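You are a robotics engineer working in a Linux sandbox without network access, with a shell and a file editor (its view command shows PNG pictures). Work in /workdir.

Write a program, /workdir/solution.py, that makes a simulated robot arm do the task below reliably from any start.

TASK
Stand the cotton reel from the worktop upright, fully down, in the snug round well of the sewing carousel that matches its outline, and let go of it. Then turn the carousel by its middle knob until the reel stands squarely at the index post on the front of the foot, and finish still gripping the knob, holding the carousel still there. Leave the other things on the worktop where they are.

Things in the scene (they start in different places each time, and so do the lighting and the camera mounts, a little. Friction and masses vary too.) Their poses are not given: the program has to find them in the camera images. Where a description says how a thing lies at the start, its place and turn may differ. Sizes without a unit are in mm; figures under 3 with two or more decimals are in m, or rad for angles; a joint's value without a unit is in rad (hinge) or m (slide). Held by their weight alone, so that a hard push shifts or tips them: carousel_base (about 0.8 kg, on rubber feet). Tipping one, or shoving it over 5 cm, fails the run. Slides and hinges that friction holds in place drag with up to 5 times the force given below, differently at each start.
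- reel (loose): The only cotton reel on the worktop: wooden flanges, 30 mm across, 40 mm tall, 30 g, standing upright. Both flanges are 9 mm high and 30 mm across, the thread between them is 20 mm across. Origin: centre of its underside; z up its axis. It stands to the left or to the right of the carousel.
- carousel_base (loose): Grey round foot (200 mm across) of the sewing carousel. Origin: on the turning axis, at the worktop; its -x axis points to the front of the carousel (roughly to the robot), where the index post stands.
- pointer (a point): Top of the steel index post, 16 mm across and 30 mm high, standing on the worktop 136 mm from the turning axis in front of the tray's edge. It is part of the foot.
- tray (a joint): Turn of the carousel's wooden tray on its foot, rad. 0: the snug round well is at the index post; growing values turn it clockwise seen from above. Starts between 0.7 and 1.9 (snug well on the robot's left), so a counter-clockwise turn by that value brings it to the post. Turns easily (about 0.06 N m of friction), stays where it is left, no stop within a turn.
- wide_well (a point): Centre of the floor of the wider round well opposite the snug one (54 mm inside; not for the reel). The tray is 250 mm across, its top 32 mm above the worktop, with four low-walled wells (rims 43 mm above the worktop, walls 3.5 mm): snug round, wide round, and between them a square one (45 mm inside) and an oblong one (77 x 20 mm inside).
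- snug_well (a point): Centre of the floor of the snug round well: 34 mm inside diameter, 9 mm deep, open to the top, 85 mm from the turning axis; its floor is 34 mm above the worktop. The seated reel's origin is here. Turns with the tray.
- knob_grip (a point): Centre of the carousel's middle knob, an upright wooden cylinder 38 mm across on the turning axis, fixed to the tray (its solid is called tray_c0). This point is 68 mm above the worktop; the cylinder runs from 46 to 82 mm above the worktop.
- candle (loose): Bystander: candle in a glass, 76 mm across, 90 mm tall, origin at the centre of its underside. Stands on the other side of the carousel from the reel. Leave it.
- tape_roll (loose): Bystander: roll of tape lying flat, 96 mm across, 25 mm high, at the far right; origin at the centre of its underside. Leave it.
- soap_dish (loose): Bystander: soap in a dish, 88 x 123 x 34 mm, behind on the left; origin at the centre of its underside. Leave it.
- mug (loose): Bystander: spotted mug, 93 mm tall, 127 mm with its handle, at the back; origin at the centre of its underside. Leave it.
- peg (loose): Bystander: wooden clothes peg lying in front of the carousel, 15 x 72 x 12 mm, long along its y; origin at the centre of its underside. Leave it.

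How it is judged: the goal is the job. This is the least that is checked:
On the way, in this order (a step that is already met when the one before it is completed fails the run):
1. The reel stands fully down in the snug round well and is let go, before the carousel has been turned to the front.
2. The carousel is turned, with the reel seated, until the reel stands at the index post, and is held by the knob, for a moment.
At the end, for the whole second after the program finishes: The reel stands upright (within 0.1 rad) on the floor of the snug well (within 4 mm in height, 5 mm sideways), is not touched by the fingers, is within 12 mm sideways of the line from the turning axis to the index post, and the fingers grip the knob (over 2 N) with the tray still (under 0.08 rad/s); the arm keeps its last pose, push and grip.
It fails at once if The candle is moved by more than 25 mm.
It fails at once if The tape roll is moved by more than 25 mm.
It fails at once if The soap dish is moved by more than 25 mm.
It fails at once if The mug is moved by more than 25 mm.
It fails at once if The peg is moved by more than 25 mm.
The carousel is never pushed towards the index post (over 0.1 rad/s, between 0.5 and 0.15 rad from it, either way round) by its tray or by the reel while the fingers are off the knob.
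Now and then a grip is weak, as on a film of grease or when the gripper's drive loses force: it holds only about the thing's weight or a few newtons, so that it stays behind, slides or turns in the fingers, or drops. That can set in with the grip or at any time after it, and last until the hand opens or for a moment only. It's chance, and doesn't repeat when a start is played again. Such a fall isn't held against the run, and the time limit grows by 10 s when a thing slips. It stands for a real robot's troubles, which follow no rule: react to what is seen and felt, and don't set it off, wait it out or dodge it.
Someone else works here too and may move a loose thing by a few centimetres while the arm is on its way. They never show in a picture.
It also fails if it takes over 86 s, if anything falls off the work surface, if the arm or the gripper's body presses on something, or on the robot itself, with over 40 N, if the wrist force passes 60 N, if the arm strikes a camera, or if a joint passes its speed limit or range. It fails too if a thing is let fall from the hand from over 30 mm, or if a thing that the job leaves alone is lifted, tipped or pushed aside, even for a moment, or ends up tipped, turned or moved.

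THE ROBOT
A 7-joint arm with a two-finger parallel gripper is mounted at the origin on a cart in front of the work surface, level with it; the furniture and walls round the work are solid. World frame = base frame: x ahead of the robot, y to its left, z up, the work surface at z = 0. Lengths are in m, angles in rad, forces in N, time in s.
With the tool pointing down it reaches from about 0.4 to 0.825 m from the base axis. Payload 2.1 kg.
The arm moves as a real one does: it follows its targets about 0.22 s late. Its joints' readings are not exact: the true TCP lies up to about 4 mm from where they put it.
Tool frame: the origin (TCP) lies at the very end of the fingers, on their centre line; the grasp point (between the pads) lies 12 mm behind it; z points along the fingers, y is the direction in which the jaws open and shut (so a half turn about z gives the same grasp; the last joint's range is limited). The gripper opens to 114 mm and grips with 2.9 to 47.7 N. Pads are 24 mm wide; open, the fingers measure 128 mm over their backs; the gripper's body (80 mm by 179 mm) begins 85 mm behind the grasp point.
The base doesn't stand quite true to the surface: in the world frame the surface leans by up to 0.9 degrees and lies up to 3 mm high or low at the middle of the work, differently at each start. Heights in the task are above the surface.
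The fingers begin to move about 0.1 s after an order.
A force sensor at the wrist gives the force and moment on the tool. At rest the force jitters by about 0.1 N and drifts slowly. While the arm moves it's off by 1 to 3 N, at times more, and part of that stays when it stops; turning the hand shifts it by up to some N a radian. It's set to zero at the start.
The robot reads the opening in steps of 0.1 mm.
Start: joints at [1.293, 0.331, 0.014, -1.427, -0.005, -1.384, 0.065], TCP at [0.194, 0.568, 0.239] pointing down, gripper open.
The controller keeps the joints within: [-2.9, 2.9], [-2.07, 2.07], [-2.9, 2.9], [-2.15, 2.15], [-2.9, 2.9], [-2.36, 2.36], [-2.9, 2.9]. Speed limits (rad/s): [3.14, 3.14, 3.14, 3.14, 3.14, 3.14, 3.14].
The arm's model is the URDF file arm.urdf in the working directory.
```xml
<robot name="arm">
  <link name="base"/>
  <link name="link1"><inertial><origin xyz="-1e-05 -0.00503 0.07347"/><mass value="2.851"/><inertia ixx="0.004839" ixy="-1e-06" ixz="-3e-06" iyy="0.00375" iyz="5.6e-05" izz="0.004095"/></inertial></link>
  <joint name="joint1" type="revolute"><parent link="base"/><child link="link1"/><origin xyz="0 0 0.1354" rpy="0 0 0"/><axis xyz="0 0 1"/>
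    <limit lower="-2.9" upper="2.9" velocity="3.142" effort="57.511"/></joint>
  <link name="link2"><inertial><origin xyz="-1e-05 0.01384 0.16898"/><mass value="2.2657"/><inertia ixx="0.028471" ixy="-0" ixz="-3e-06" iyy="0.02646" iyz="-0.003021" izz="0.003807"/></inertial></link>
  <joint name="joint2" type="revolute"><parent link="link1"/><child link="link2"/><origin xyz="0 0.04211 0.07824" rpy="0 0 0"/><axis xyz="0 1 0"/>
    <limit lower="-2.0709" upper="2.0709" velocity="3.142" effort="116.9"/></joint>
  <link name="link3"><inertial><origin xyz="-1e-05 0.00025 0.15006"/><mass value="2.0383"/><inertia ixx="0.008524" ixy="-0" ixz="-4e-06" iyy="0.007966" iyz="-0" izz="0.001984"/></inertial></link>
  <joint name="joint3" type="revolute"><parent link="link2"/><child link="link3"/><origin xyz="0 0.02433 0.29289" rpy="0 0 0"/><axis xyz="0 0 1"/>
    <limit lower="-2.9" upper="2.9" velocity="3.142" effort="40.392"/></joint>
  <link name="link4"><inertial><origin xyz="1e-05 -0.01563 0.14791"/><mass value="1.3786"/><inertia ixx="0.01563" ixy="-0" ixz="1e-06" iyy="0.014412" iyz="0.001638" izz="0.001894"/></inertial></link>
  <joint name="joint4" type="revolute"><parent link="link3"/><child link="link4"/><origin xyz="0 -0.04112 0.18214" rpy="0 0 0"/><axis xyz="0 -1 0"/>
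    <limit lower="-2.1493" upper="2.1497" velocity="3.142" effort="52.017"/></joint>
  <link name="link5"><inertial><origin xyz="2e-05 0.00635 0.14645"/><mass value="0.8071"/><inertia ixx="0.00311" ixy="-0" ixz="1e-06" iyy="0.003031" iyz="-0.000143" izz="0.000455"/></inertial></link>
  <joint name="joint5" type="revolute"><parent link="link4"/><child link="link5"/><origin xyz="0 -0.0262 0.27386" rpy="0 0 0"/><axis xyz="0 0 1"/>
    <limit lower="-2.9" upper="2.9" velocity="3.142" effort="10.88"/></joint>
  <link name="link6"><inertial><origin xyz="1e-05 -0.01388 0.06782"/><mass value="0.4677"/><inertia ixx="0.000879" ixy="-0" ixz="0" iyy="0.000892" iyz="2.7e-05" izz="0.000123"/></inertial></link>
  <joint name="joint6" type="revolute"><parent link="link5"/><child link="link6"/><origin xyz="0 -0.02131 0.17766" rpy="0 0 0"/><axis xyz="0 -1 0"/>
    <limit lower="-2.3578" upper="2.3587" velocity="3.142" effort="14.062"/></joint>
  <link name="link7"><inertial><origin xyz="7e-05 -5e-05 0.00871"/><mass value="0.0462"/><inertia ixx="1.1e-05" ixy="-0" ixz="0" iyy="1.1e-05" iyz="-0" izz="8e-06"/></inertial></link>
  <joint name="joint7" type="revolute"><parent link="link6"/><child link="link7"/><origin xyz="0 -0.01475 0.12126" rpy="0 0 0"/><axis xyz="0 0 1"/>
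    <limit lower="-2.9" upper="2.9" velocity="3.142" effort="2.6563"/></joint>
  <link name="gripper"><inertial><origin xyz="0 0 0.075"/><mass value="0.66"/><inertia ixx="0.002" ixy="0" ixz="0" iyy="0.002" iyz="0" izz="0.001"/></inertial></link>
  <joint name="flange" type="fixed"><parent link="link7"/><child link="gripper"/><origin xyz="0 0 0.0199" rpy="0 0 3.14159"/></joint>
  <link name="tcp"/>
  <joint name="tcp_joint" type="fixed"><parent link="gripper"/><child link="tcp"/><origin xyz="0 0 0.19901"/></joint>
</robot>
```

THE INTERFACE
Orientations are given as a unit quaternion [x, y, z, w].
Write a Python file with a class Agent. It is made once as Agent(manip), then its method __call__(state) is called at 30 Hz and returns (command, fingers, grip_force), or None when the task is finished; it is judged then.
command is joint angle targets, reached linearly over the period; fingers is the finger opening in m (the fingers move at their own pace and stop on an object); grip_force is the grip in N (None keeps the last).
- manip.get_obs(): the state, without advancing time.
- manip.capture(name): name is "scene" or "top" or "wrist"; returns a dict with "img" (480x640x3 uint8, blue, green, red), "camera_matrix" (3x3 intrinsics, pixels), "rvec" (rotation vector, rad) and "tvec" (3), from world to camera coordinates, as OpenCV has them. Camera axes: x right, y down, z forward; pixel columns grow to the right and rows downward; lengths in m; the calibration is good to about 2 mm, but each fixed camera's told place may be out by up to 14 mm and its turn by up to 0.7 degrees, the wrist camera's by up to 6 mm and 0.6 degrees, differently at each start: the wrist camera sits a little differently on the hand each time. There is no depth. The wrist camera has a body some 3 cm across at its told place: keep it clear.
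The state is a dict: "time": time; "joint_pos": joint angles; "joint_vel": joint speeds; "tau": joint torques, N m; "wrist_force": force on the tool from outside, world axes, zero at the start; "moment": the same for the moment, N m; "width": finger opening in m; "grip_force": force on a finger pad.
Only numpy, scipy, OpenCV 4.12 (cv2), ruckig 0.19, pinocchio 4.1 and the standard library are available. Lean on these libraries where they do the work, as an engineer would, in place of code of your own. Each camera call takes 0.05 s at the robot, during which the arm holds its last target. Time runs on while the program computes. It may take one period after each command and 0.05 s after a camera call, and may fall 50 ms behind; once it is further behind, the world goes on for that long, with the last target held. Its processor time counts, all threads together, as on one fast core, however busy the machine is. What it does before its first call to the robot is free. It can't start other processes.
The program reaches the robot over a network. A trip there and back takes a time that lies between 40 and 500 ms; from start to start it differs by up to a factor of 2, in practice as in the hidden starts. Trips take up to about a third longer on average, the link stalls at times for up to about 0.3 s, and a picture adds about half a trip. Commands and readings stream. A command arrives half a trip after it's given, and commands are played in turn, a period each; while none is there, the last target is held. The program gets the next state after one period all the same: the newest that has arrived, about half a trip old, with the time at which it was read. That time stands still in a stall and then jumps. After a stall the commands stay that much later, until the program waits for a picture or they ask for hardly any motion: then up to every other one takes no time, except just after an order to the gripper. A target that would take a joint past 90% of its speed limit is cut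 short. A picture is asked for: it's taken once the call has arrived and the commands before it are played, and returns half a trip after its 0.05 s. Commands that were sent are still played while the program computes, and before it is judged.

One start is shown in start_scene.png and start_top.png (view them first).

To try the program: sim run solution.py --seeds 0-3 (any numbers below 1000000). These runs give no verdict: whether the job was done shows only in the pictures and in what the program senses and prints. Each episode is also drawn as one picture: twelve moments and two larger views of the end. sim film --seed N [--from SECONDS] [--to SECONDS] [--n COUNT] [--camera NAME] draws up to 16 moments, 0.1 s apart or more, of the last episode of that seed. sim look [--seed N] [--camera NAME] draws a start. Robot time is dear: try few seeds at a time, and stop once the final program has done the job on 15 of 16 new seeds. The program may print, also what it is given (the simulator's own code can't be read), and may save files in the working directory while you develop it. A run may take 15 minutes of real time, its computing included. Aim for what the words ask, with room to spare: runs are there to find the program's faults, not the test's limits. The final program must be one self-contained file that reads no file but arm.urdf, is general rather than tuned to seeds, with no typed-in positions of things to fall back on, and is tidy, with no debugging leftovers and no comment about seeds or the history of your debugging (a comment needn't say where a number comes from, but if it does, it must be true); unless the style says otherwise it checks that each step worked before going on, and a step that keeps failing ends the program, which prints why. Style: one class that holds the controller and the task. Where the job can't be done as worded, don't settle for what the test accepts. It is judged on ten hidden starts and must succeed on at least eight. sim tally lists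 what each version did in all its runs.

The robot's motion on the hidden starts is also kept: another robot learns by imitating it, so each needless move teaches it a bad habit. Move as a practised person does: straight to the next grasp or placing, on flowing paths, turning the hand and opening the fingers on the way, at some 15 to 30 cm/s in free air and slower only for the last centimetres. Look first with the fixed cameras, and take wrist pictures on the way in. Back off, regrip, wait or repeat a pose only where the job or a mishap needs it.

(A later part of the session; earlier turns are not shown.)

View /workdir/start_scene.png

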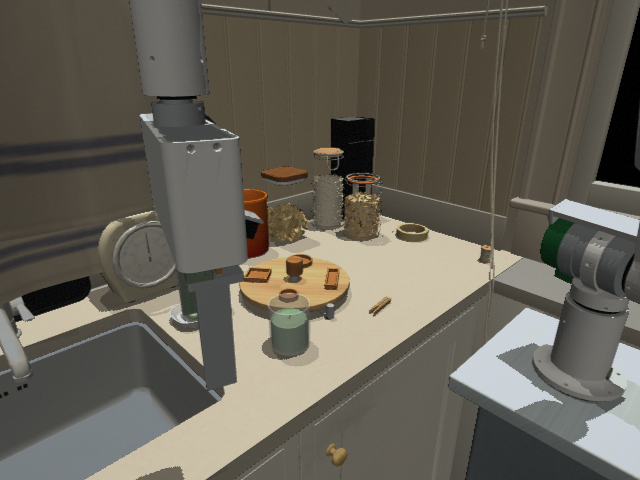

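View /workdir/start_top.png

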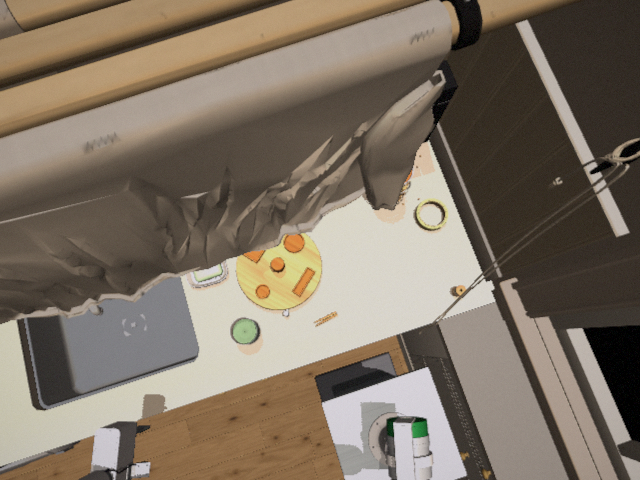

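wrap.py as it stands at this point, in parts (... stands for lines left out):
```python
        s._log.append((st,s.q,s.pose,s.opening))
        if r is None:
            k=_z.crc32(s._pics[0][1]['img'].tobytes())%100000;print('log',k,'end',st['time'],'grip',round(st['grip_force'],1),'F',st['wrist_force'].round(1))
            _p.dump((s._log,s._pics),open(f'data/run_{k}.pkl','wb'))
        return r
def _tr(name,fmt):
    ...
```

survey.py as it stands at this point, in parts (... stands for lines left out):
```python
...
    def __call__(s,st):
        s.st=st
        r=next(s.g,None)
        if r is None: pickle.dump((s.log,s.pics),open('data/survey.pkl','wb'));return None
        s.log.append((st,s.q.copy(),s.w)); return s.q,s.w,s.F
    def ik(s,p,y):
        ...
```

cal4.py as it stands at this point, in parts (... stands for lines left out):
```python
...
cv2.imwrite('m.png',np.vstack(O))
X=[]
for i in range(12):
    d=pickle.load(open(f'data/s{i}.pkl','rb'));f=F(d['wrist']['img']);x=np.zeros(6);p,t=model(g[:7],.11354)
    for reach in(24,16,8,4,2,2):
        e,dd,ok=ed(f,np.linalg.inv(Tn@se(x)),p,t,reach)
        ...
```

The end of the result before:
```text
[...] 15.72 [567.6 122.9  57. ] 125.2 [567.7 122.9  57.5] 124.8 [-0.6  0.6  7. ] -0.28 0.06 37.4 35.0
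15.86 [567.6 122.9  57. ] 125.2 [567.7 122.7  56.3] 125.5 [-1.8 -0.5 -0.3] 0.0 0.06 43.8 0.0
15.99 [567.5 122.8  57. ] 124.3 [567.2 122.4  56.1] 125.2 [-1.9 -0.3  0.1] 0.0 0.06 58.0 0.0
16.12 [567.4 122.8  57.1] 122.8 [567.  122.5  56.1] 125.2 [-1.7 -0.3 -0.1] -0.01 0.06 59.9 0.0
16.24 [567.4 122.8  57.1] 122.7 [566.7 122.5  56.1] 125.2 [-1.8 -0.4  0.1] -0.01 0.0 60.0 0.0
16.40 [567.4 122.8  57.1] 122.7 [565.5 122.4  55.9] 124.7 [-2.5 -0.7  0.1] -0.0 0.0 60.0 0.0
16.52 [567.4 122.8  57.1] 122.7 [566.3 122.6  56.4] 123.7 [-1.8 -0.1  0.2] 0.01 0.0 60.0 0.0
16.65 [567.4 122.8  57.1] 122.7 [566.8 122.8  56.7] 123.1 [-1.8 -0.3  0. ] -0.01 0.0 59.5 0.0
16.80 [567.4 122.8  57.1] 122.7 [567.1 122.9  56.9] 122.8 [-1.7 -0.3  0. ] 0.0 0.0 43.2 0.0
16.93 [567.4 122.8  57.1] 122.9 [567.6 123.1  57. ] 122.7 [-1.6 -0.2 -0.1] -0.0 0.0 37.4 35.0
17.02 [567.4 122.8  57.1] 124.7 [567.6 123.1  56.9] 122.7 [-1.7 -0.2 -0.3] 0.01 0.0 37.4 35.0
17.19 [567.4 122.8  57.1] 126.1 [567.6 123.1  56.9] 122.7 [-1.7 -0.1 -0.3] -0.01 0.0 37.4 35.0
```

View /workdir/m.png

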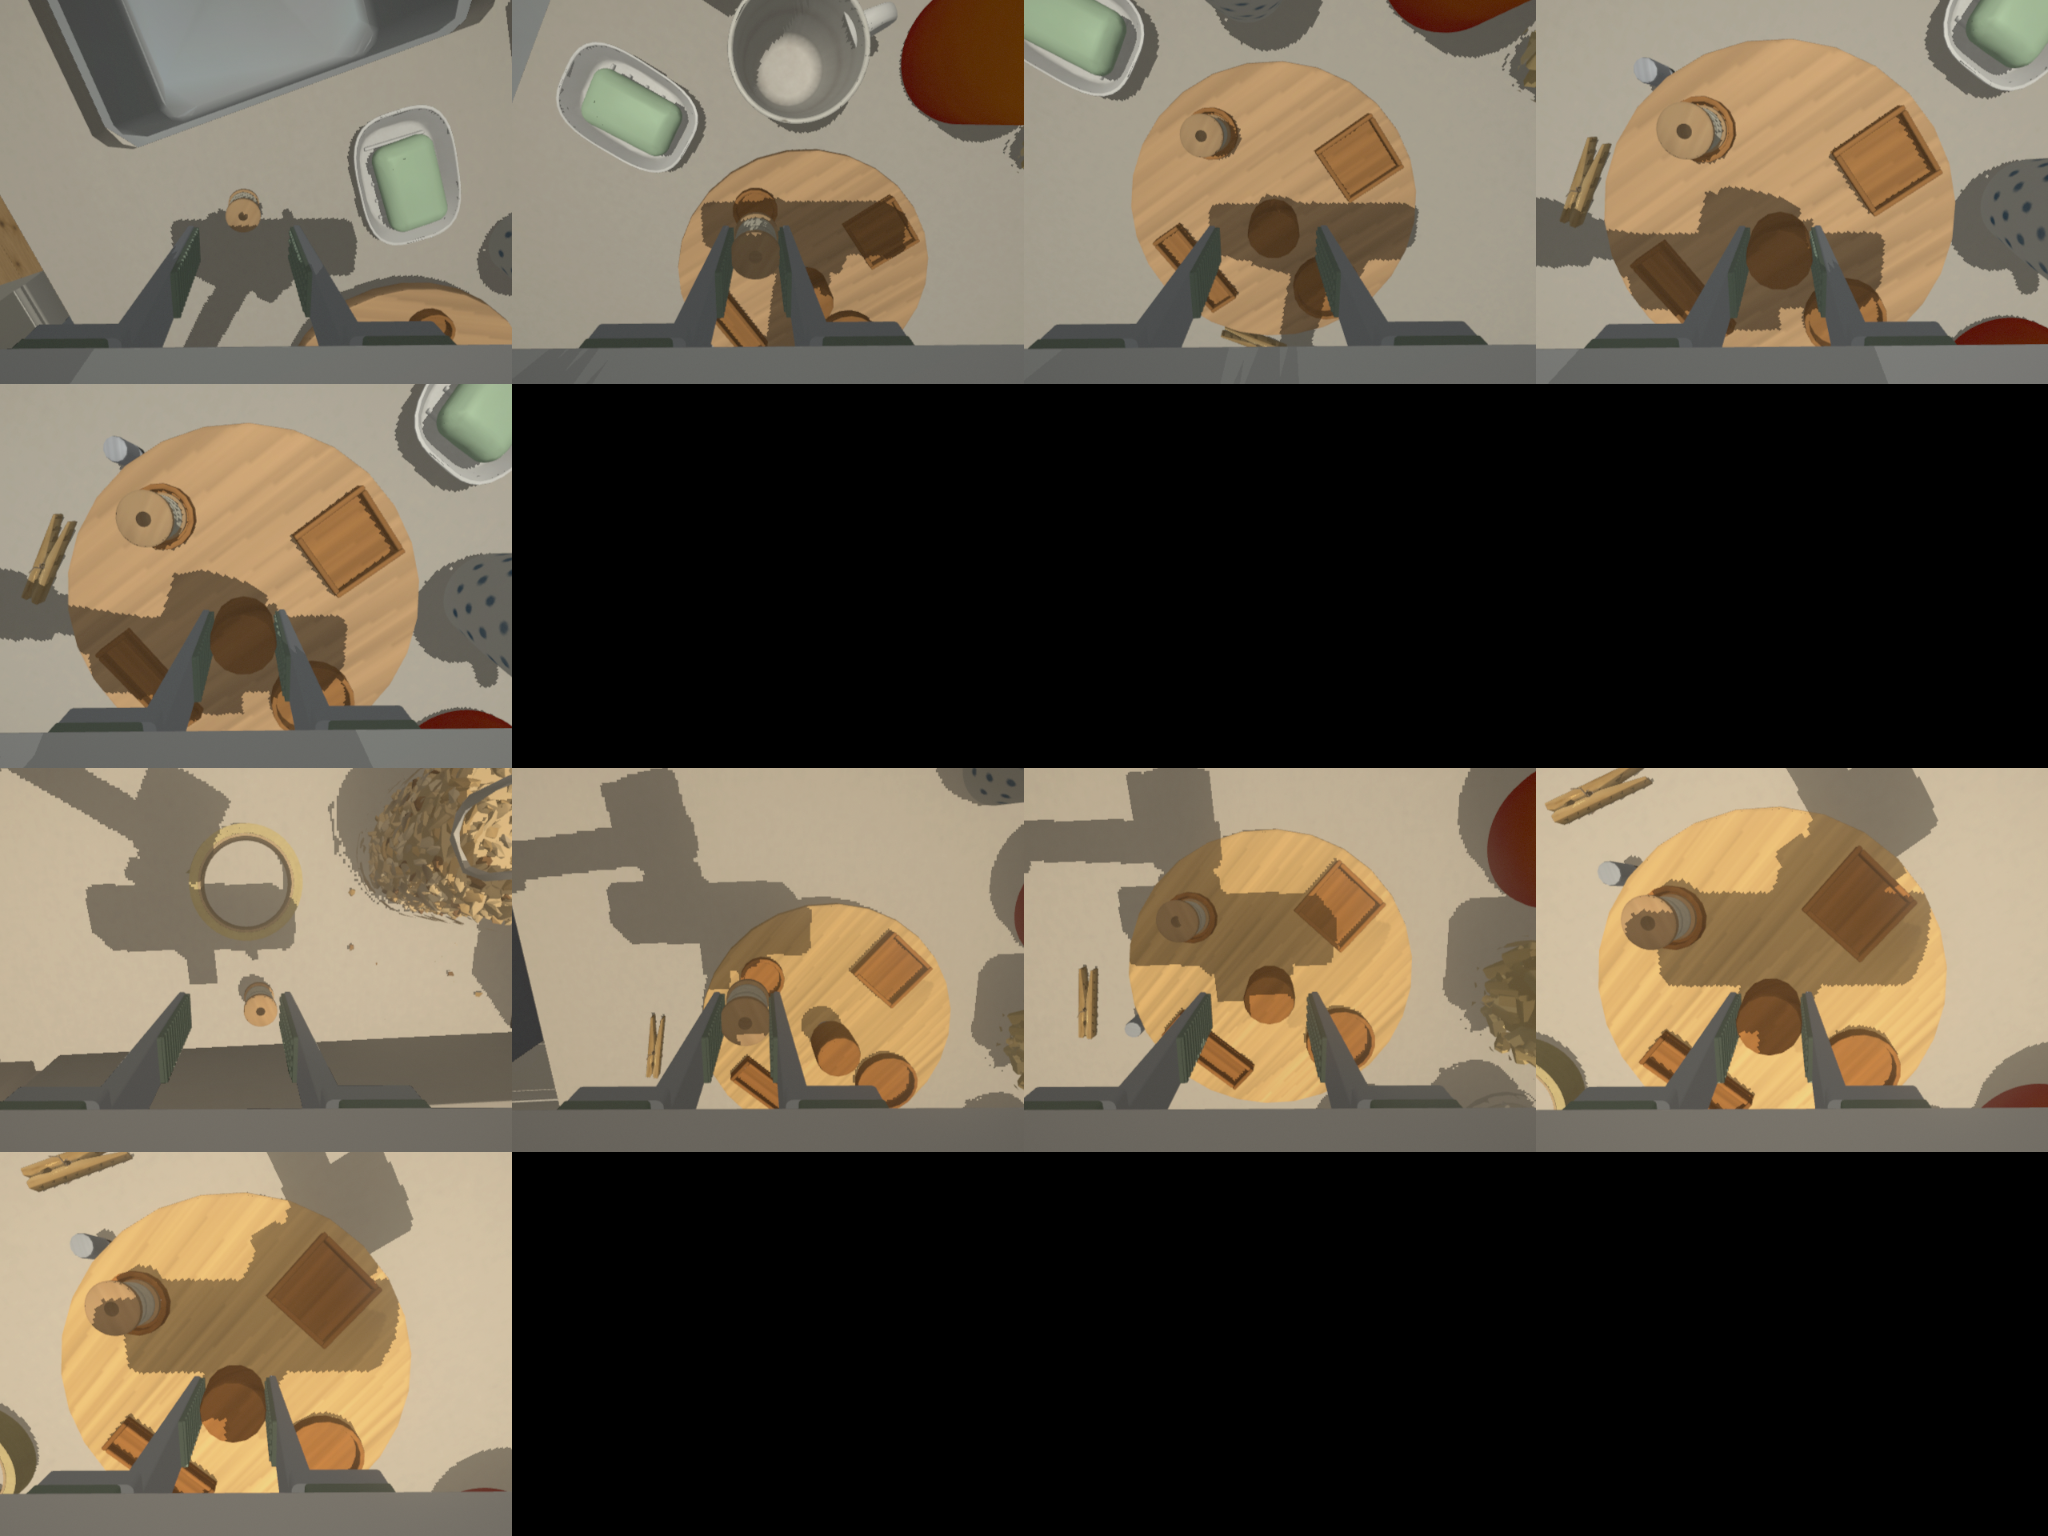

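```bash
cd /workdir; cat > ed.py <<'E'
s=open('solution.py').read()
def cut(a,b,new):
    global s
    i=s.index(a);j=s.index(b,i) if b else len(s);s=s[:i]+new+s[j:]
def rep(a,b):
    global s
    assert s.count(a)==1,(a,s.count(a));s=s.replace(a,b)
cut('# Fingertip heights','class Agent','''# Fingertip heights, openings, grips and speeds.
Z_ON_REEL, Z_OVER_WELL, Z_ON_KNOB, Z_OVER_KNOB = 0.021, 0.083, 0.056, 0.105
Z_LOOK, Z_CARRY, Z_SEARCH = 0.10, 0.125, 0.22
OPEN_REEL, OPEN_KNOB = 0.056, 0.060
GRIP_REEL, GRIP_KNOB = 12.0, 35.0
FAST, NEAR, GENTLE, SLOW = 0.28, 0.18, 0.06, 0.03
METRES_PER_RAD = 0.2
TRIES = 4


''')
rep("KNOB_R = 0.019","KNOB_R, KNOB_TOP = 0.019, 0.082\nCANDLE_R, CANDLE_H = 0.038, 0.090\nSEAT = pin.SE3(np.eye(3), np.array([WELL_OUT, 0, WELL_FLOOR]))")
rep("        self.steps = self.task()","        self.obstacles = FURNISHINGS\n        self.reel_home = None   # a spot known to be free: where the reel first stood\n        self.steps = self.task()")
cut('    def task(self)','    def well_bearing','''    def task(self):
        self.q = np.array(self.state["joint_pos"])
        self.pose = self.measured_pose()
        reel = self.survey()
        for _ in range(TRIES + 2):
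            if reel is None:
                reel = yield from self.search()
            placed = self.in_snug_well(reel)
            if not placed:
                held = yield from self.pick(reel)
                placed = held is not None and (yield from self.place(held))
            if placed and (yield from self.approach_knob()):
                break
            reel = None
        else:
            raise RuntimeError("the reel could not be seated in the snug well")
        yield from self.turn()

    def survey(self):
        """Find the carousel, and the reel if it shows, from where the arm starts."""
        self.look("wrist")
        for name in ("top", "scene"):
            view = self.look(name)
            self.tray = self.find_tray(view, self.floor_plan(view, TRAY_TOP + 0.006))
            self.post = None if self.tray is None else self.find_post(view)
            if self.post is not None:
                knob = [*self.tray.translation[:2], KNOB_R + 0.015, KNOB_TOP]
                self.obstacles = np.vstack([FURNISHINGS, knob, *self.find_candle(view)])
                return self.find_standing_reel(view)
        raise RuntimeError("neither fixed camera shows the carousel and its post")

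    def pick(self, reel):
        """Grip the reel by its top flange; returns its pose in the tool's frame, or None."""
        view, reel = yield from self.approach_reel(reel)
        if reel is not None and not self.stands(reel):
            reel = yield from self.stand_up(view, reel)
            if reel is not None:
                view, reel = yield from self.approach_reel(reel)
        if reel is None or not self.stands(reel):
            return None
        if self.reel_home is None:
            self.reel_home = reel.translation.copy()
        spot = reel.translation + Z_ON_REEL * UP
        grasp = self.hand_at(spot, self.clear_yaw(spot, clutter=self.clutter(view, reel)))
        if (yield from self.lower(grasp, 0.05, GENTLE)) and (yield from self.close(2 * REEL_R, GRIP_REEL)):
            return self.frame(grasp).inverse() * reel
        return None

    def approach_reel(self, reel):
        """Go over the reel, clear of the wall even if it was seen a little amiss, and look again."""
        spot = reel.translation
        over = self.hand_at(spot + Z_LOOK * UP, self.clear_yaw(spot + Z_ON_REEL * UP))
        over[1] += max(0.0, 0.02 - self.wall_gap(over))
        yield from self.move(self.route(over), FAST)
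        view = self.look("wrist")
        return view, self.find_reel(view, spot)

    def place(self, held):
        """Carry the reel to the snug well, stand it in it and let go; False if it is lost."""
        floor = (self.tray * SEAT).translation
        over = self.hand_at([*floor[:2], Z_OVER_WELL], self.clear_yaw(floor + Z_ON_REEL * UP, self.turning_yaws()))
        # The pause is low, so that a reel slipping on the way down cannot get under shut fingers.
        yield from self.move(self.route(over, Z_CARRY), FAST, stop=self.lost_reel)
        for _ in range(TRIES):
            if self.lost_reel():
                return False
            view = self.look("wrist")
            held = self.find_held_reel(view, held)
            self.update_carousel(view)
            goal = self.hand_for(held, self.tray * SEAT)
            goal[2] -= 0.0007
            yield from self.lower(goal, 0.027, SLOW, stop=self.lost_reel)
            yield from self.settle()
            if self.lost_reel():
                return False
            if self.measured_pose()[2] < goal[2] + 0.004:
                yield from self.release(OPEN_KNOB)
                return True
            print("The reel caught on the rim; lifting it for another look.")
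            yield from self.move([self.raised(0.02)], NEAR)
        raise RuntimeError("the reel keeps catching on the well's rim")

    def approach_knob(self):
        """Go over the knob; True if the reel is seen seated from there."""
        self.opening = OPEN_KNOB
        over = self.on_knob(Z_OVER_KNOB)
        yaws = self.turning_yaws()
        if not yaws[0] - 0.1 < over[3] < yaws[-1] + 0.1:
            over[3] = np.clip(over[3], yaws[0], yaws[-1])
        yield from self.move(self.route(over, bend=0.025), NEAR)
        view = self.look("wrist")
        self.update_carousel(view)
        return self.reel_seated(view)

    def turn(self):
        """Turn the reel to the post by the knob, and keep hold."""
        if not (yield from self.lower(self.on_knob(Z_ON_KNOB), 0.04, GENTLE)):
            raise RuntimeError("the fingers met something on their way to the knob")
        for _ in range(TRIES + 2):
            if not (yield from self.close(2 * KNOB_R, GRIP_KNOB)):
                raise RuntimeError("the fingers get no hold of the knob")
            turned = self.pose + self.turn_left() * np.eye(6)[3]
            yield from self.move([turned], NEAR)
            yield from self.settle()
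            view = self.look("wrist")
            self.update_carousel(view)
            if not self.reel_seated(view):
                raise RuntimeError("the reel is no longer in its well")
            left, firm = self.turn_left(), self.state["grip_force"] > GRIP_KNOB / 2
            if firm and abs(left) < 0.04:
                print(f"Done: the well is {abs(left) * WELL_OUT * 1000:.1f} mm off the line to the post.")
                return
            if not firm or abs(left) > 0.1:
                print("The grip on the knob slipped; taking a fresh one.")
                yield from self.release(OPEN_KNOB)
                back = min(0.0, self.turning_yaws()[-1] - self.pose[3])
                yield from self.move([self.on_knob(Z_ON_KNOB, back)], FAST)
        raise RuntimeError("the knob keeps slipping in the fingers")

    def search(self):
        """Look for a lost reel: from here, from above where it was lost, then round the carousel."""
        print("Looking for the reel.")
        lost_at = self.measured_pose()[:2]
        yield from self.release(OPEN_REEL)
        front = self.tray.translation[:2] - [0.08, 0]
        around = sorted((front + [0, side] for side in (0.28, 0, -0.28)), key=lambda p: np.linalg.norm(p - lost_at))
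        places = [[*self.pose[:2], max(self.pose[2], Z_LOOK)]] + [[*p, Z_SEARCH] for p in [lost_at] + around]
        for place in places:
            yield from self.move(self.route(self.hand_at(place, self.clear_yaw(np.array(place)))), FAST)
            yield from self.wait(lambda: self.state["width"] > OPEN_REEL - 0.001, 1.0)
            view = self.look("wrist")
            self.update_carousel(view, needed=False)
            reel = self.find_reel(view)
            if reel is not None:
                return reel
        raise RuntimeError("the reel is nowhere to be seen")

    def stand_up(self, view, reel):
        """Take a lying reel with the hand leaning one way and set it down leaning the other way."""
        print("The reel lies on its side; standing it up.")
        centre, clutter = reel.act(REEL_H / 2 * UP), self.clutter(view, reel)
        bearing = np.arctan2(centre[1], centre[0])
        grasps = []
        for end in (reel.rotation[:, 2], -reel.rotation[:, 2]):
            up, across = (UP + end) / np.sqrt(2), (end - UP) / np.sqrt(2)
            tip = centre + 0.0155 * end - 0.007 * up - 0.006 * across
            upturned = pin.SE3(pin.Quaternion.FromTwoVectors(UP, end).matrix(), centre - REEL_H / 2 * end)
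            for half_turn in (0, np.pi):
                twist = (np.arctan2(end[1], end[0]) + half_turn - bearing + np.pi) % (2 * np.pi) - np.pi
                grasps.append((self.hand_at(tip, bearing + twist, up), upturned))
        grasp, upturned = self.roomiest(grasps, clutter)
        held = self.frame(grasp).inverse() * upturned
        over = np.r_[grasp[:2], Z_CARRY, grasp[3:]]
        yield from self.move(self.route(over), NEAR)
        if not ((yield from self.lower(grasp, 0.05, SLOW)) and (yield from self.close(2 * REEL_R, GRIP_REEL))):
            return None

        homes = [] if self.reel_home is None else [self.reel_home]
        if centre[2] < TRAY_TOP and np.linalg.norm(centre - self.tray.translation) > TRAY_R + 0.05:
            homes.append(centre - REEL_R * UP)
        stands = []
        for home in homes:
            for spin in np.linspace(-np.pi, np.pi, 25):
                stand = pin.SE3(pin.exp3(spin * UP), home)
                lean = (stand * held.inverse()).rotation
                ahead = pin.Quaternion.FromTwoVectors(-lean[:, 2], UP).matrix() @ lean[:, 0]
                yaw = grasp[3] + (np.arctan2(ahead[1], ahead[0]) - grasp[3] + np.pi) % (2 * np.pi) - np.pi
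                stands.append((self.hand_at((stand * held.inverse()).translation, yaw, -lean[:, 2]), stand))
        yield from self.move([self.raised(Z_CARRY - self.pose[2])], NEAR, stop=self.lost_reel)
        goal, stand = self.roomiest(stands)
        yield from self.move([np.r_[goal[:2], Z_CARRY, goal[3:]]], NEAR, stop=self.lost_reel)
        if self.lost_reel():
            return None
        yield from self.lower(goal, 0.03, SLOW, stop=self.lost_reel)
        yield from self.settle()
        yield from self.release(OPEN_REEL)
        return stand

    def lost_reel(self):
        return self.state["width"] < 1.6 * REEL_R

    @staticmethod
    def stands(reel):
        return reel.rotation[2, 2] > 0.8

    def in_snug_well(self, reel):
        return self.stands(reel) and np.linalg.norm((self.tray * SEAT).actInv(reel.translation)[:2]) < 0.004

''')
rep('''        """Points round the lower edges of the gripper's body and of the camera."""
        body = [(x, y, -0.093) for x in (-0.04, 0, 0.04) for y in np.linspace(-0.09, 0.09, 9)]
        camera = [(x, y, -0.16) for x in (0.06, 0.09) for y in (-0.012, 0.026)]
        return self.apply(self.frame(pose), np.array(body + camera))''','''        """Points over the gripper's body, the camera and the wrist."""
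        body = [(x, y, z) for x in (-0.04, 0, 0.04) for y in np.linspace(-0.09, 0.09, 9) for z in (-0.093, -0.14)]
        camera = [(x, y, -0.16) for x in (0.06, 0.09) for y in (-0.012, 0.026)]
        wrist = [(x, y, z) for x in (-0.04, 0.04) for y in (-0.04, 0.04) for z in (-0.2, -0.28, -0.38)]
        return self.apply(self.frame(pose), np.array(body + camera + wrist))''')
cut("        beside = np.lin","        return min(np.max",'''        beside = np.linalg.norm(points[..., :2] - self.obstacles[:, :2], axis=2) - self.obstacles[:, 2]
        above = points[..., 2] - self.obstacles[:, 3]
''')
cut("\n        def merit(yaw)","    # ------------------------------------------------------------------ motion",'''        return max(yaws, key=lambda yaw: self.merit(self.hand_at(position, yaw), clutter))

    def merit(self, pose, clutter):
        room = min(self.body_gap(pose), 2.5 * self.finger_gap(pose, clutter), 0.03)
        return room - 0.006 * abs(pose[3] - self.pose[3])

    def roomiest(self, choices, clutter=None):
        """Of (pose, anything) pairs, the best whose pose is clear and can be reached from above."""
        for choice in sorted(choices, key=lambda c: -self.merit(c[0], clutter)):
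            goal, q = choice[0], self.q
            over = np.r_[goal[:2], Z_CARRY, goal[3:]]
            if min(self.body_gap(goal), self.finger_gap(goal, clutter)) < 0.002:
                continue
            for pose in np.vstack([np.linspace(self.pose, over, 60), np.linspace(over, goal, 15)]):
                q = self.solve(pose, q, 0.15)
                if q is None:
                    break
            else:
                return choice
        raise RuntimeError("there is no room to stand the fallen reel up")

''')
cut("    def command(self","        chord = np.lin",'''    def solve(self, pose, start, max_step):
        """Joint angles for `pose` near `start`, keeping the elbow up; None if there are none."""
        goal, q = self.frame(pose), start
        for _ in range(3):
            jacobian = pin.computeFrameJacobian(self.model, self.data, q, self.tcp, pin.LOCAL_WORLD_ALIGNED)
            tool = pin.updateFramePlacement(self.model, self.data, self.tcp)
            error = np.r_[goal.translation - tool.translation, pin.log3(goal.rotation @ tool.rotation.T)]
            posture = -0.01 * q[2] * np.eye(7)[2]
            q = q + posture + np.linalg.lstsq(jacobian, error - jacobian @ posture, rcond=None)[0]
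            q = np.clip(q, self.model.lowerPositionLimit + 0.02, self.model.upperPositionLimit - 0.02)
        return q if np.linalg.norm(error) < 0.005 and np.abs(q - start).max() < max_step else None

    def command(self, pose):
        q = self.solve(pose, self.q, 2.7 * PERIOD)
        if q is None:
            raise RuntimeError("the hand's path leaves the arm's reach")
        self.q, self.pose = q, pose

    def route(self, goal, height=0.0, bend=0.05):
        """Corners of a path to `goal`: up first if the hand is low, round the base, no lower than `height`."""
        corners, start, end = [], self.pose, np.r_[goal[:2], max(goal[2], height), goal[3:]]
        if start[2] < end[2] - 0.01:
            start = self.raised(end[2] - start[2])
            corners.append((start, bend))
''')
rep("corner = (start + goal) / 2","corner = (start + end) / 2")
rep("            corners.append((corner, np.inf))\n","            corners.append((corner, 0.4 * np.linalg.norm((end - start)[:2])))\n        if height > goal[2]:\n            corners.append((end, bend))\n")
rep("            ends = [corner + (p - corner) * min(1, bend / max(np.linalg.norm((p - corner) * scale), 1e-9))\n                    for p in (points[-1], after)]",
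"            ends = [corner + (p - corner) * min(0.9, bend / max(np.linalg.norm((p - corner) * scale), 1e-9))\n                    for p in (points[-1], after)]")
cut("    def lower(self","    def wait(self",'''    def lower(self, goal, height, speed, stop=None):
        """Line up `height` over `goal`, then come straight down; False if something is met."""
        corner = goal + np.r_[height * UP, 0, 0, 0]
        sideways = np.linalg.norm((goal - self.pose)[:2])
        bend = height / 4 if speed == SLOW or sideways > 0.03 else height / 2
        at_rest = self.state["wrist_force"][2]
        for _ in self.move([(corner, bend), goal], NEAR, (height - bend, speed), stop):
            yield
            if self.state["wrist_force"][2] - at_rest > 6.0:
                self.command(np.r_[self.pose[:2], min(self.measured_pose()[2], self.pose[2] + 0.01), self.pose[3:]])
                return False
        return True

''')
cut("    def settle(self","    def release(",'''    def settle(self):
        """Wait for the lagging arm to come up to its target."""
        yield from self.wait(lambda: (np.abs(self.measured_pose() - self.pose) < [0.002] * 3 + [0.03] * 3).all(), 1.0)

    def close(self, size, grip):
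        """Shut the fingers on something `size` across, afresh if they bear weakly; True if they hold it."""
        def firm():
            return self.state["grip_force"] > 0.6 * grip and self.state["width"] < size + 0.003

        for _ in range(TRIES):
            self.opening, self.grip = 0.0, grip
            yield from self.wait(lambda: self.state["width"] < size + 0.002, 2.0)
            yield from self.wait(lambda: firm() or self.state["width"] < size - 0.005, 0.5)
            if abs(self.state["width"] - size) > 0.005:
                return False
            if firm():
                return True
            yield from self.release(size + 0.02)
        return False

''')
rep("""                               matrix=np.array(shot["camera_matrix"]), camera=told, tool=None,""","""                               green=logs[..., 1] - logs[..., 2],
                               matrix=np.array(shot["camera_matrix"]), camera=told, tool=None,""")
cut("    def update_carousel","    # ------------------------------------------------------------------ the reel",'''    def update_carousel(self, view, needed=True):
        plan = self.floor_plan(view, TRAY_TOP + 0.006, self.tray.translation[:2], (0.21, 0.21))
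        tray = self.find_tray(view, plan)
        if tray is not None:
            self.tray = tray
            self.post = self.find_post(view) or self.post
        elif needed:
            raise RuntimeError("the wrist camera cannot make out the carousel")

    def find_candle(self, view):
        """Everything green on the worktop, taken to be as tall as the candle, as obstacles."""
        plan = self.floor_plan(view, 0.06)
        green = self.sample(view.green, self.project(view, plan.points)) > 0.12
        return [[*centre, CANDLE_R + 0.02, CANDLE_H] for centre, size in self.blobs(plan, green) if size.min() > 0.03]

''')
rep("    # ------------------------------------------------------------------ the carousel",'''    @staticmethod
    def blobs(plan, mask):
        """Centre and size of each patch of `mask`."""
        _, _, boxes, centres = cv2.connectedComponentsWithStats(mask.astype(np.uint8))
        return [(plan.points[0, 0, :2] + plan.cell * centre[::-1], plan.cell * box[2:4])
                for box, centre in zip(boxes[1:], centres[1:])]

    # ------------------------------------------------------------------ the carousel''')
rep('''    def find_reel(self, view, near=None):
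        """Pose of the reel standing''','''    def lying_outline(self, eye):
        """The reel on its side, centred and along x: the thread's four borders and the flanges' ends."""
        along = np.array([1.0, 0.0, 0.0])
        side = np.cross(along, eye) / np.linalg.norm(eye[1:])
        angles = np.linspace(-1.1, 1.1, 12)[:, None]
        arc = np.sin(angles) * side + np.cos(angles) * np.cross(side, along)
        turning = np.cross(along, arc)
        parts = []
        for s in (-1, 1):
            end = -arc * 0.0147 + s * 0.02 * along if s * eye[0] > 0.03 else arc * 0.0145 + s * 0.0182 * along
            line = np.linspace(-0.008, 0.008, 8)[:, None] * along
            tip = np.linspace(0.016, 0.018, 2)[:, None] * along
            parts += [(0.013 * arc + s * 0.0112 * along, turning, s * along), (end, turning, -s * along),
                      (line + s * 0.013 * side, along, s * side),
                      (np.vstack([tip, -tip]) + s * 0.0147 * side, along, -s * side)]
        points, tangents, to_wood = (np.vstack([np.broadcast_to(p[i], p[0].shape) for p in parts]) for i in range(3))
        return points, tangents * np.sign((np.cross(tangents, to_wood) * (eye - points)).sum(1))[:, None]

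    def find_reel(self, view, near=None):
        reel = self.find_standing_reel(view, near)
        return self.find_fallen_reel(view) if reel is None else reel

    def find_standing_reel(self, view, near=None):
        """Pose of the reel standing''')
cut("    def find_held_reel","",'''    def find_fallen_reel(self, view):
        """The reel standing or lying anywhere: its wood shows on the worktop, its thread on the tray."""
        axis = self.tray.translation
        plan = self.floor_plan(view, TRAY_TOP, half=(0.27, 0.48))
        off_axis = np.linalg.norm(plan.points[..., :2] - axis[:2], axis=2)
        wood = ((plan.wood > 0.2) & (off_axis > TRAY_R + 0.008)).astype(np.uint8)
        wood = cv2.morphologyEx(wood, cv2.MORPH_OPEN, np.ones((2, 2), np.uint8))
        wood = cv2.morphologyEx(wood, cv2.MORPH_CLOSE, cv2.getStructuringElement(cv2.MORPH_ELLIPSE, (17, 17)))
        thread = ((plan.wood < 0.15) & (plan.free > 0.99) & (off_axis < TRAY_R - 0.003)).astype(np.uint8)
        thread = cv2.morphologyEx(thread, cv2.MORPH_OPEN, np.ones((2, 2), np.uint8))
        eye, fits = view.camera.translation, []
        for mask, floor in ((wood, 0.0), (thread, TRAY_TOP)):
            for centre, size in self.blobs(plan, mask):
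                if not 0.015 < size.max() < 0.06:
                    continue
                ray = np.r_[centre, TRAY_TOP] - eye
                spot = eye + ray * (axis[2] + floor + REEL_H / 2 - eye[2]) / ray[2]
                away = np.r_[ray[:2], 0] / np.linalg.norm(ray[:2])
                foot = pin.SE3(np.eye(3), spot - REEL_H / 2 * UP + (0.012 if floor else 0.0) * away)
                fit = self.align(view, self.reel_outline, foot,
                                 self.doubt(0.005, 0.005, 0.002, 0.01, 0.01, 1e-4), (8, 4, 2))
                fits.append((fit.good.mean(), fit.pose))
                for turn in np.arange(6) * np.pi / 6:
                    middle = pin.SE3(pin.exp3(turn * UP), spot - (REEL_H / 2 - REEL_R) * UP)
                    fit = self.align(view, self.lying_outline, middle,
                                     self.doubt(0.005, 0.005, 0.002, 1e-4, 1e-4, 0.3), (8, 4, 2))
                    underside = pin.SE3(pin.exp3(np.array([0, np.pi / 2, 0])), np.array([-REEL_H / 2, 0, 0]))
                    fits.append((fit.good.mean(), fit.pose * underside))
        support, reel = max(fits, key=lambda fit: fit[0], default=(0.0, None))
        return reel if support > 0.3 else None

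    def find_held_reel(self, view, held):
        """The reel's pose in the tool's frame, allowing for its having slid or swung in the fingers."""
        bare = SimpleNamespace(**{**vars(view), "free": np.ones_like(view.free)})
        hanging = pin.SE3(np.diag([1.0, -1.0, -1.0]), held.translation * [1, 0, 1])
        doubt = self.doubt(0.0015, 0.001, 0.005, 0.005, 0.02, 1e-4)
        fit = self.align(bare, self.reel_outline, view.tool * hanging, doubt, (4, 3, 2, 2))
        if fit.support < 0.5:
            pivot = pin.SE3(np.eye(3), 0.035 * UP)
            guesses = [hanging * pivot * pin.SE3(pin.exp3(np.array([0, swing, 0])), -slide * UP) * pivot.inverse()
                       for slide in (-0.01, 0, 0.008, 0.016) for swing in (0, -0.2, 0.2, -0.4, 0.4)]
            doubt = self.doubt(0.003, 0.001, 0.005, 0.005, 0.1, 1e-4)
            fits = [self.align(bare, self.reel_outline, view.tool * g, doubt, (6, 3, 2)) for g in guesses]
            fit = max([fit] + fits, key=lambda f: f.good.sum())
        rim = self.circle(REEL_R + 0.001, 16)[0]
        self.mask(view, self.apply(fit.pose, np.vstack([np.c_[rim, np.full(16, z)] for z in (0, REEL_H)])))
        return view.tool.inverse() * fit.pose

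    def reel_seated(self, view):
        """Whether the reel's thread shows where it should under the top flange, over the snug well."""
        fit = self.align(view, self.reel_outline, self.tray * SEAT,
                         self.doubt(0.002, 0.002, 5e-4, 1e-3, 1e-3, 1e-4), (3, 2))
        return fit.good.sum() >= 16 and self.in_snug_well(fit.pose)

    def clutter(self, view, reel):
        """Places round the reel where a fingertip has no room."""
        centre = reel.act(REEL_H / 2 * UP)
        if centre[2] > TRAY_TOP:
            return self.tray.translation[:2] + self.circle(KNOB_R, 24)[0]
        plan = self.floor_plan(view, TRAY_TOP, centre[:2], (0.07, 0.07))
        other = ((plan.wood > 0.25) | (plan.wood < -0.09)).astype(np.uint8)
        points = plan.points[cv2.morphologyEx(other, cv2.MORPH_OPEN, np.ones((3, 3), np.uint8)) > 0][:, :2]
        return points[np.linalg.norm(points - centre[:2], axis=1) > 2 * REEL_R]
''')
open('solution.py','w').write(s)
E
python3 ed.py; cat >> wrap.py <<'E'
_tr('find_standing_reel',_ps) if 0 else None
_al=_A.align
def _align(s,view,outline,*a,**k):
    r=_al(s,view,outline,*a,**k);s._fits=getattr(s,'_fits',[])+[f'{r.good.sum()}/{r.seen.sum()}'];return r
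Agent.align=_align
_call=Agent.__call__
def _c2(s,st):
    r=_call(s,st)
    if getattr(s,'_fits',None): print('    fits',' '.join(s._fits[:12]));s._fits=[]
    return r
Agent.__call__=_c2
E
python3 -c "
from off import *
for k in(53626,48547):
    log,P=pickle.load(open(f'data/run_{k}.pkl','rb'));a,look=agent();al=a.align
    def al2(*x,**k):
        r=al(*x,**k);print('   ',r.good.sum(),r.seen.sum(),ps(r.pose));return r
    v=look(*P[0][:3]);look(*P[1][:3]);a.tray=a.find_tray(v,a.floor_plan(v,.038));a.post=a.find_post(v);print(a.find_candle(v))
    v=look(*P[2][:3]);print('fallen',ps(a.find_fallen_reel(v)))
    v=look(*P[3][:3]);a.align=al2;a.find_held_reel(v,pin.SE3(np.eye(3),np.array([0,0,.021])));a.find_held_reel(v,pin.SE3(np.eye(3),np.array([0,0,.009])));a.align=al
    for p in P[4:]:
        v=look(*p[:3]);a.update_carousel(v);a.align=al2;print(a.reel_seated(v),ps(a.tray*S.SEAT));a.align=al;print('fallen',ps(a.find_fallen_reel(v)))
log,P=pickle.load(open('data/survey.pkl','rb'));a,look=agent();look('wrist',*P[0][:2]);a.tray=pin.SE3(np.eye(3),np.array([.58,.12,0]));a.post=3
for i in (8,10,12,14,16,18,20,22): v=look('wrist',*P[i][:2]);a.update_carousel(v,False);print(a.reel_seated(v),ps(a.find_standing_reel(v)),ps(a.find_fallen_reel(v)))
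for i in range(12):
    d=pickle.load(open(f'data/s{i}.pkl','rb'));a,look=agent()
    v=look('scene',d['scene'],d['st']);a.tray=a.find_tray(v,a.floor_plan(v,.038));print(ps(a.tray),a.tray is not None and a.find_post(v),ps(a.find_standing_reel(v)),np.array(a.find_candle(look('top',d['top'],d['st'])))[:,:2].round(2).tolist())
"
```

```text
[[np.float64(0.5168494318181819), np.float64(-0.2061534090909091), 0.057999999999999996, 0.09]]
fallen ([474.6, 365.3, 1.9], [0.4, 0.1, 0.0])
    60 116 ([608.3, 199.8, 103.6], [0.1, -0.4, 30.7])
    59 116 ([608.5, 199.9, 104.4], [0.1, -0.3, 30.7])
    33 106 ([604.5, 200.0, 35.8], [0.2, -0.5, 64.6])
True ([604.1, 199.8, 35.7], [0.3, -0.5, 64.6])
fallen None
    39 112 ([489.1, 156.6, 35.6], [-0.5, -0.4, 157.0])
True ([489.1, 156.2, 35.6], [-0.5, -0.3, 157.0])
fallen None
    40 113 ([486.8, 150.7, 35.5], [-0.5, -0.3, 161.3])
True ([486.8, 150.3, 35.5], [-0.5, -0.3, 161.3])
fallen None
[[np.float64(0.4538811292719168), np.float64(0.3964546805349182), 0.057999999999999996, 0.09]]
fallen ([532.7, -351.2, -4.1], [0.6, 0.8, 0.0])
    57 116 ([495.7, 56.4, 104.1], [0.2, -0.4, 87.8])
    56 116 ([495.7, 56.5, 104.7], [0.2, -0.3, 87.8])
    37 116 ([495.7, 57.5, 104.1], [0.0, -5.7, 87.8])
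    34 95 ([495.7, 50.9, 104.0], [-0.0, 7.3, 87.8])
    25 116 ([496.5, 66.6, 108.5], [-0.1, -21.9, 87.9])
    30 64 ([495.5, 40.8, 107.3], [-0.1, 23.4, 87.8])
    57 116 ([495.7, 56.4, 104.1], [0.2, -0.4, 87.8])
    47 116 ([496.3, 61.5, 102.9], [-0.3, -8.2, 87.8])
    58 116 ([495.6, 56.1, 103.3], [0.2, -0.4, 87.8])
    45 116 ([496.4, 61.9, 104.2], [-0.3, -8.0, 87.8])
    34 64 ([495.4, 40.6, 105.6], [-0.1, 22.9, 87.8])
    53 116 ([496.2, 60.8, 100.5], [-0.3, -8.4, 87.9])
    51 116 ([496.3, 61.1, 101.4], [-0.3, -8.4, 87.8])
    61 116 ([495.6, 55.6, 101.5], [0.2, -0.6, 87.8])
    37 114 ([496.1, 67.6, 99.4], [-0.1, -18.8, 87.9])
    36 64 ([495.3, 42.2, 103.4], [-0.1, 19.5, 87.8])
    29 116 ([496.2, 58.7, 97.9], [-0.3, -3.0, 87.8])
    52 116 ([496.1, 60.5, 99.4], [-0.3, -8.5, 87.8])
    55 116 ([495.4, 54.3, 97.8], [0.0, -0.3, 87.8])
    37 114 ([496.0, 67.5, 98.4], [-0.1, -19.0, 87.9])
    27 64 ([495.0, 42.1, 99.1], [-0.1, 18.1, 87.8])
    56 116 ([495.7, 56.6, 104.9], [0.2, -0.3, 87.8])
    26 116 ([495.5, 53.2, 130.7], [-0.1, 4.6, 87.8])
    26 114 ([496.3, 64.4, 117.0], [-0.1, -17.6, 87.9])
    26 114 ([495.4, 51.6, 127.7], [-0.2, 8.8, 87.8])
    17 116 ([496.6, 68.3, 125.5], [-0.1, -22.2, 87.9])
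    6 64 ([494.9, 40.8, 125.4], [-0.1, 22.9, 87.8])
    56 116 ([495.7, 56.7, 105.3], [0.3, -0.4, 87.8])
    34 114 ([495.8, 58.5, 105.0], [0.0, -9.0, 87.8])
    35 96 ([495.8, 50.9, 104.5], [-0.0, 7.6, 87.8])
    25 116 ([496.4, 68.4, 111.9], [-0.1, -24.6, 87.9])
    29 64 ([495.5, 41.4, 107.1], [-0.1, 22.3, 87.8])
    56 116 ([495.7, 56.5, 104.5], [0.2, -0.4, 87.8])
    46 116 ([496.5, 61.8, 104.0], [-0.3, -8.1, 87.8])
    30 64 ([495.6, 47.1, 104.2], [-0.1, 12.5, 87.8])
    38 114 ([496.7, 63.2, 108.5], [-0.1, -8.6, 87.8])
    32 64 ([495.4, 40.8, 106.0], [-0.1, 22.8, 87.8])
    50 116 ([496.3, 60.9, 101.0], [-0.3, -8.4, 87.9])
    49 116 ([496.3, 61.2, 102.0], [-0.3, -8.3, 87.8])
    60 116 ([495.6, 55.8, 102.2], [0.2, -0.6, 87.8])
    49 116 ([496.3, 61.4, 102.7], [-0.3, -8.2, 87.8])
    34 64 ([495.3, 41.2, 104.6], [-0.1, 21.6, 87.8])
    44 116 ([504.9, 50.3, 33.1], [0.4, -0.8, 136.4])
True ([505.1, 49.8, 33.1], [0.4, -0.8, 136.4])
fallen None
    44 116 ([483.7, -30.9, 32.9], [-0.4, -0.8, -165.0])
True ([484.2, -31.1, 33.1], [-0.4, -0.8, -165.0])
fallen ([483.4, -31.8, 30.3], [0.1, 0.7, 0.0])
    45 116 ([485.5, -37.2, 33.0], [-0.5, -0.9, -160.7])
True ([486.1, -37.4, 33.1], [-0.5, -0.9, -160.7])
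fallen ([485.4, -38.0, 30.5], [0.1, 0.7, 0.0])
False ([474.9, 364.3, 3.8], [-0.0, 0.0, -0.0]) ([474.8, 364.3, 3.5], [-0.0, 0.0, -0.0])
False None None
False None None
False None None
False ([474.3, 366.5, -0.1], [0.1, -0.0, -0.0]) ([474.6, 366.4, 0.4], [0.1, -0.0, -0.0])
False None None
True None None
False None None
([562.5, 110.6, -0.0], [0.0, 0.0, -17.9]) 2.779163807106421 ([472.0, 354.0, 0.0], [0.0, -0.0, 0.0]) [[0.52, -0.21]]
([554.0, 7.4, -0.0], [-0.0, 0.0, -141.1]) 3.3470513836229667 ([520.0, -318.0, 0.0], [0.0, -0.0, 0.0]) [[0.45, 0.4]]
None False ([406.0, -190.0, 0.0], [0.0, -0.0, 0.0]) [[0.54, 0.35]]
None False ([478.0, 302.0, 0.0], [0.0, -0.0, 0.0]) [[0.44, -0.28]]
([613.2, 114.2, 0.0], [0.0, 0.0, 82.5]) 2.8368550389163736 ([396.0, 172.0, 0.0], [0.0, -0.0, 0.0]) [[0.41, -0.22]]
([561.8, 60.2, -0.0], [-0.0, -0.0, -148.5]) 2.9723403013548126 ([432.0, 404.0, 0.0], [0.0, -0.0, 0.0]) [[0.5, -0.25]]
None False ([570.0, -336.0, 0.0], [0.0, -0.0, 0.0]) [[0.48, 0.37]]
([571.4, 101.4, -0.0], [0.0, -0.0, -67.8]) 2.9319704807097384 ([352.0, -260.0, 0.0], [0.0, -0.0, 0.0]) [[0.5, 0.3]]
Traceback (most recent call last):
  File "<string>", line 16, in <module>
    v=look('scene',d['scene'],d['st']);a.tray=a.find_tray(v,a.floor_plan(v,.038));print(ps(a.tray),a.tray is not None and a.find_post(v),ps(a.find_standing_reel(v)),np.array(a.find_candle(look('top',d['top'],d['st'])))[:,:2].round(2).tolist())
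                                                                                                                                                                     ~~~~~~~~~~~~~~~~~~~~~~~~~~~~~~~~~~~~~~~~~~~~~~~~~~~~~^^^^^^
IndexError: too many indices for array: array is 1-dimensional, but 2 were indexed
```

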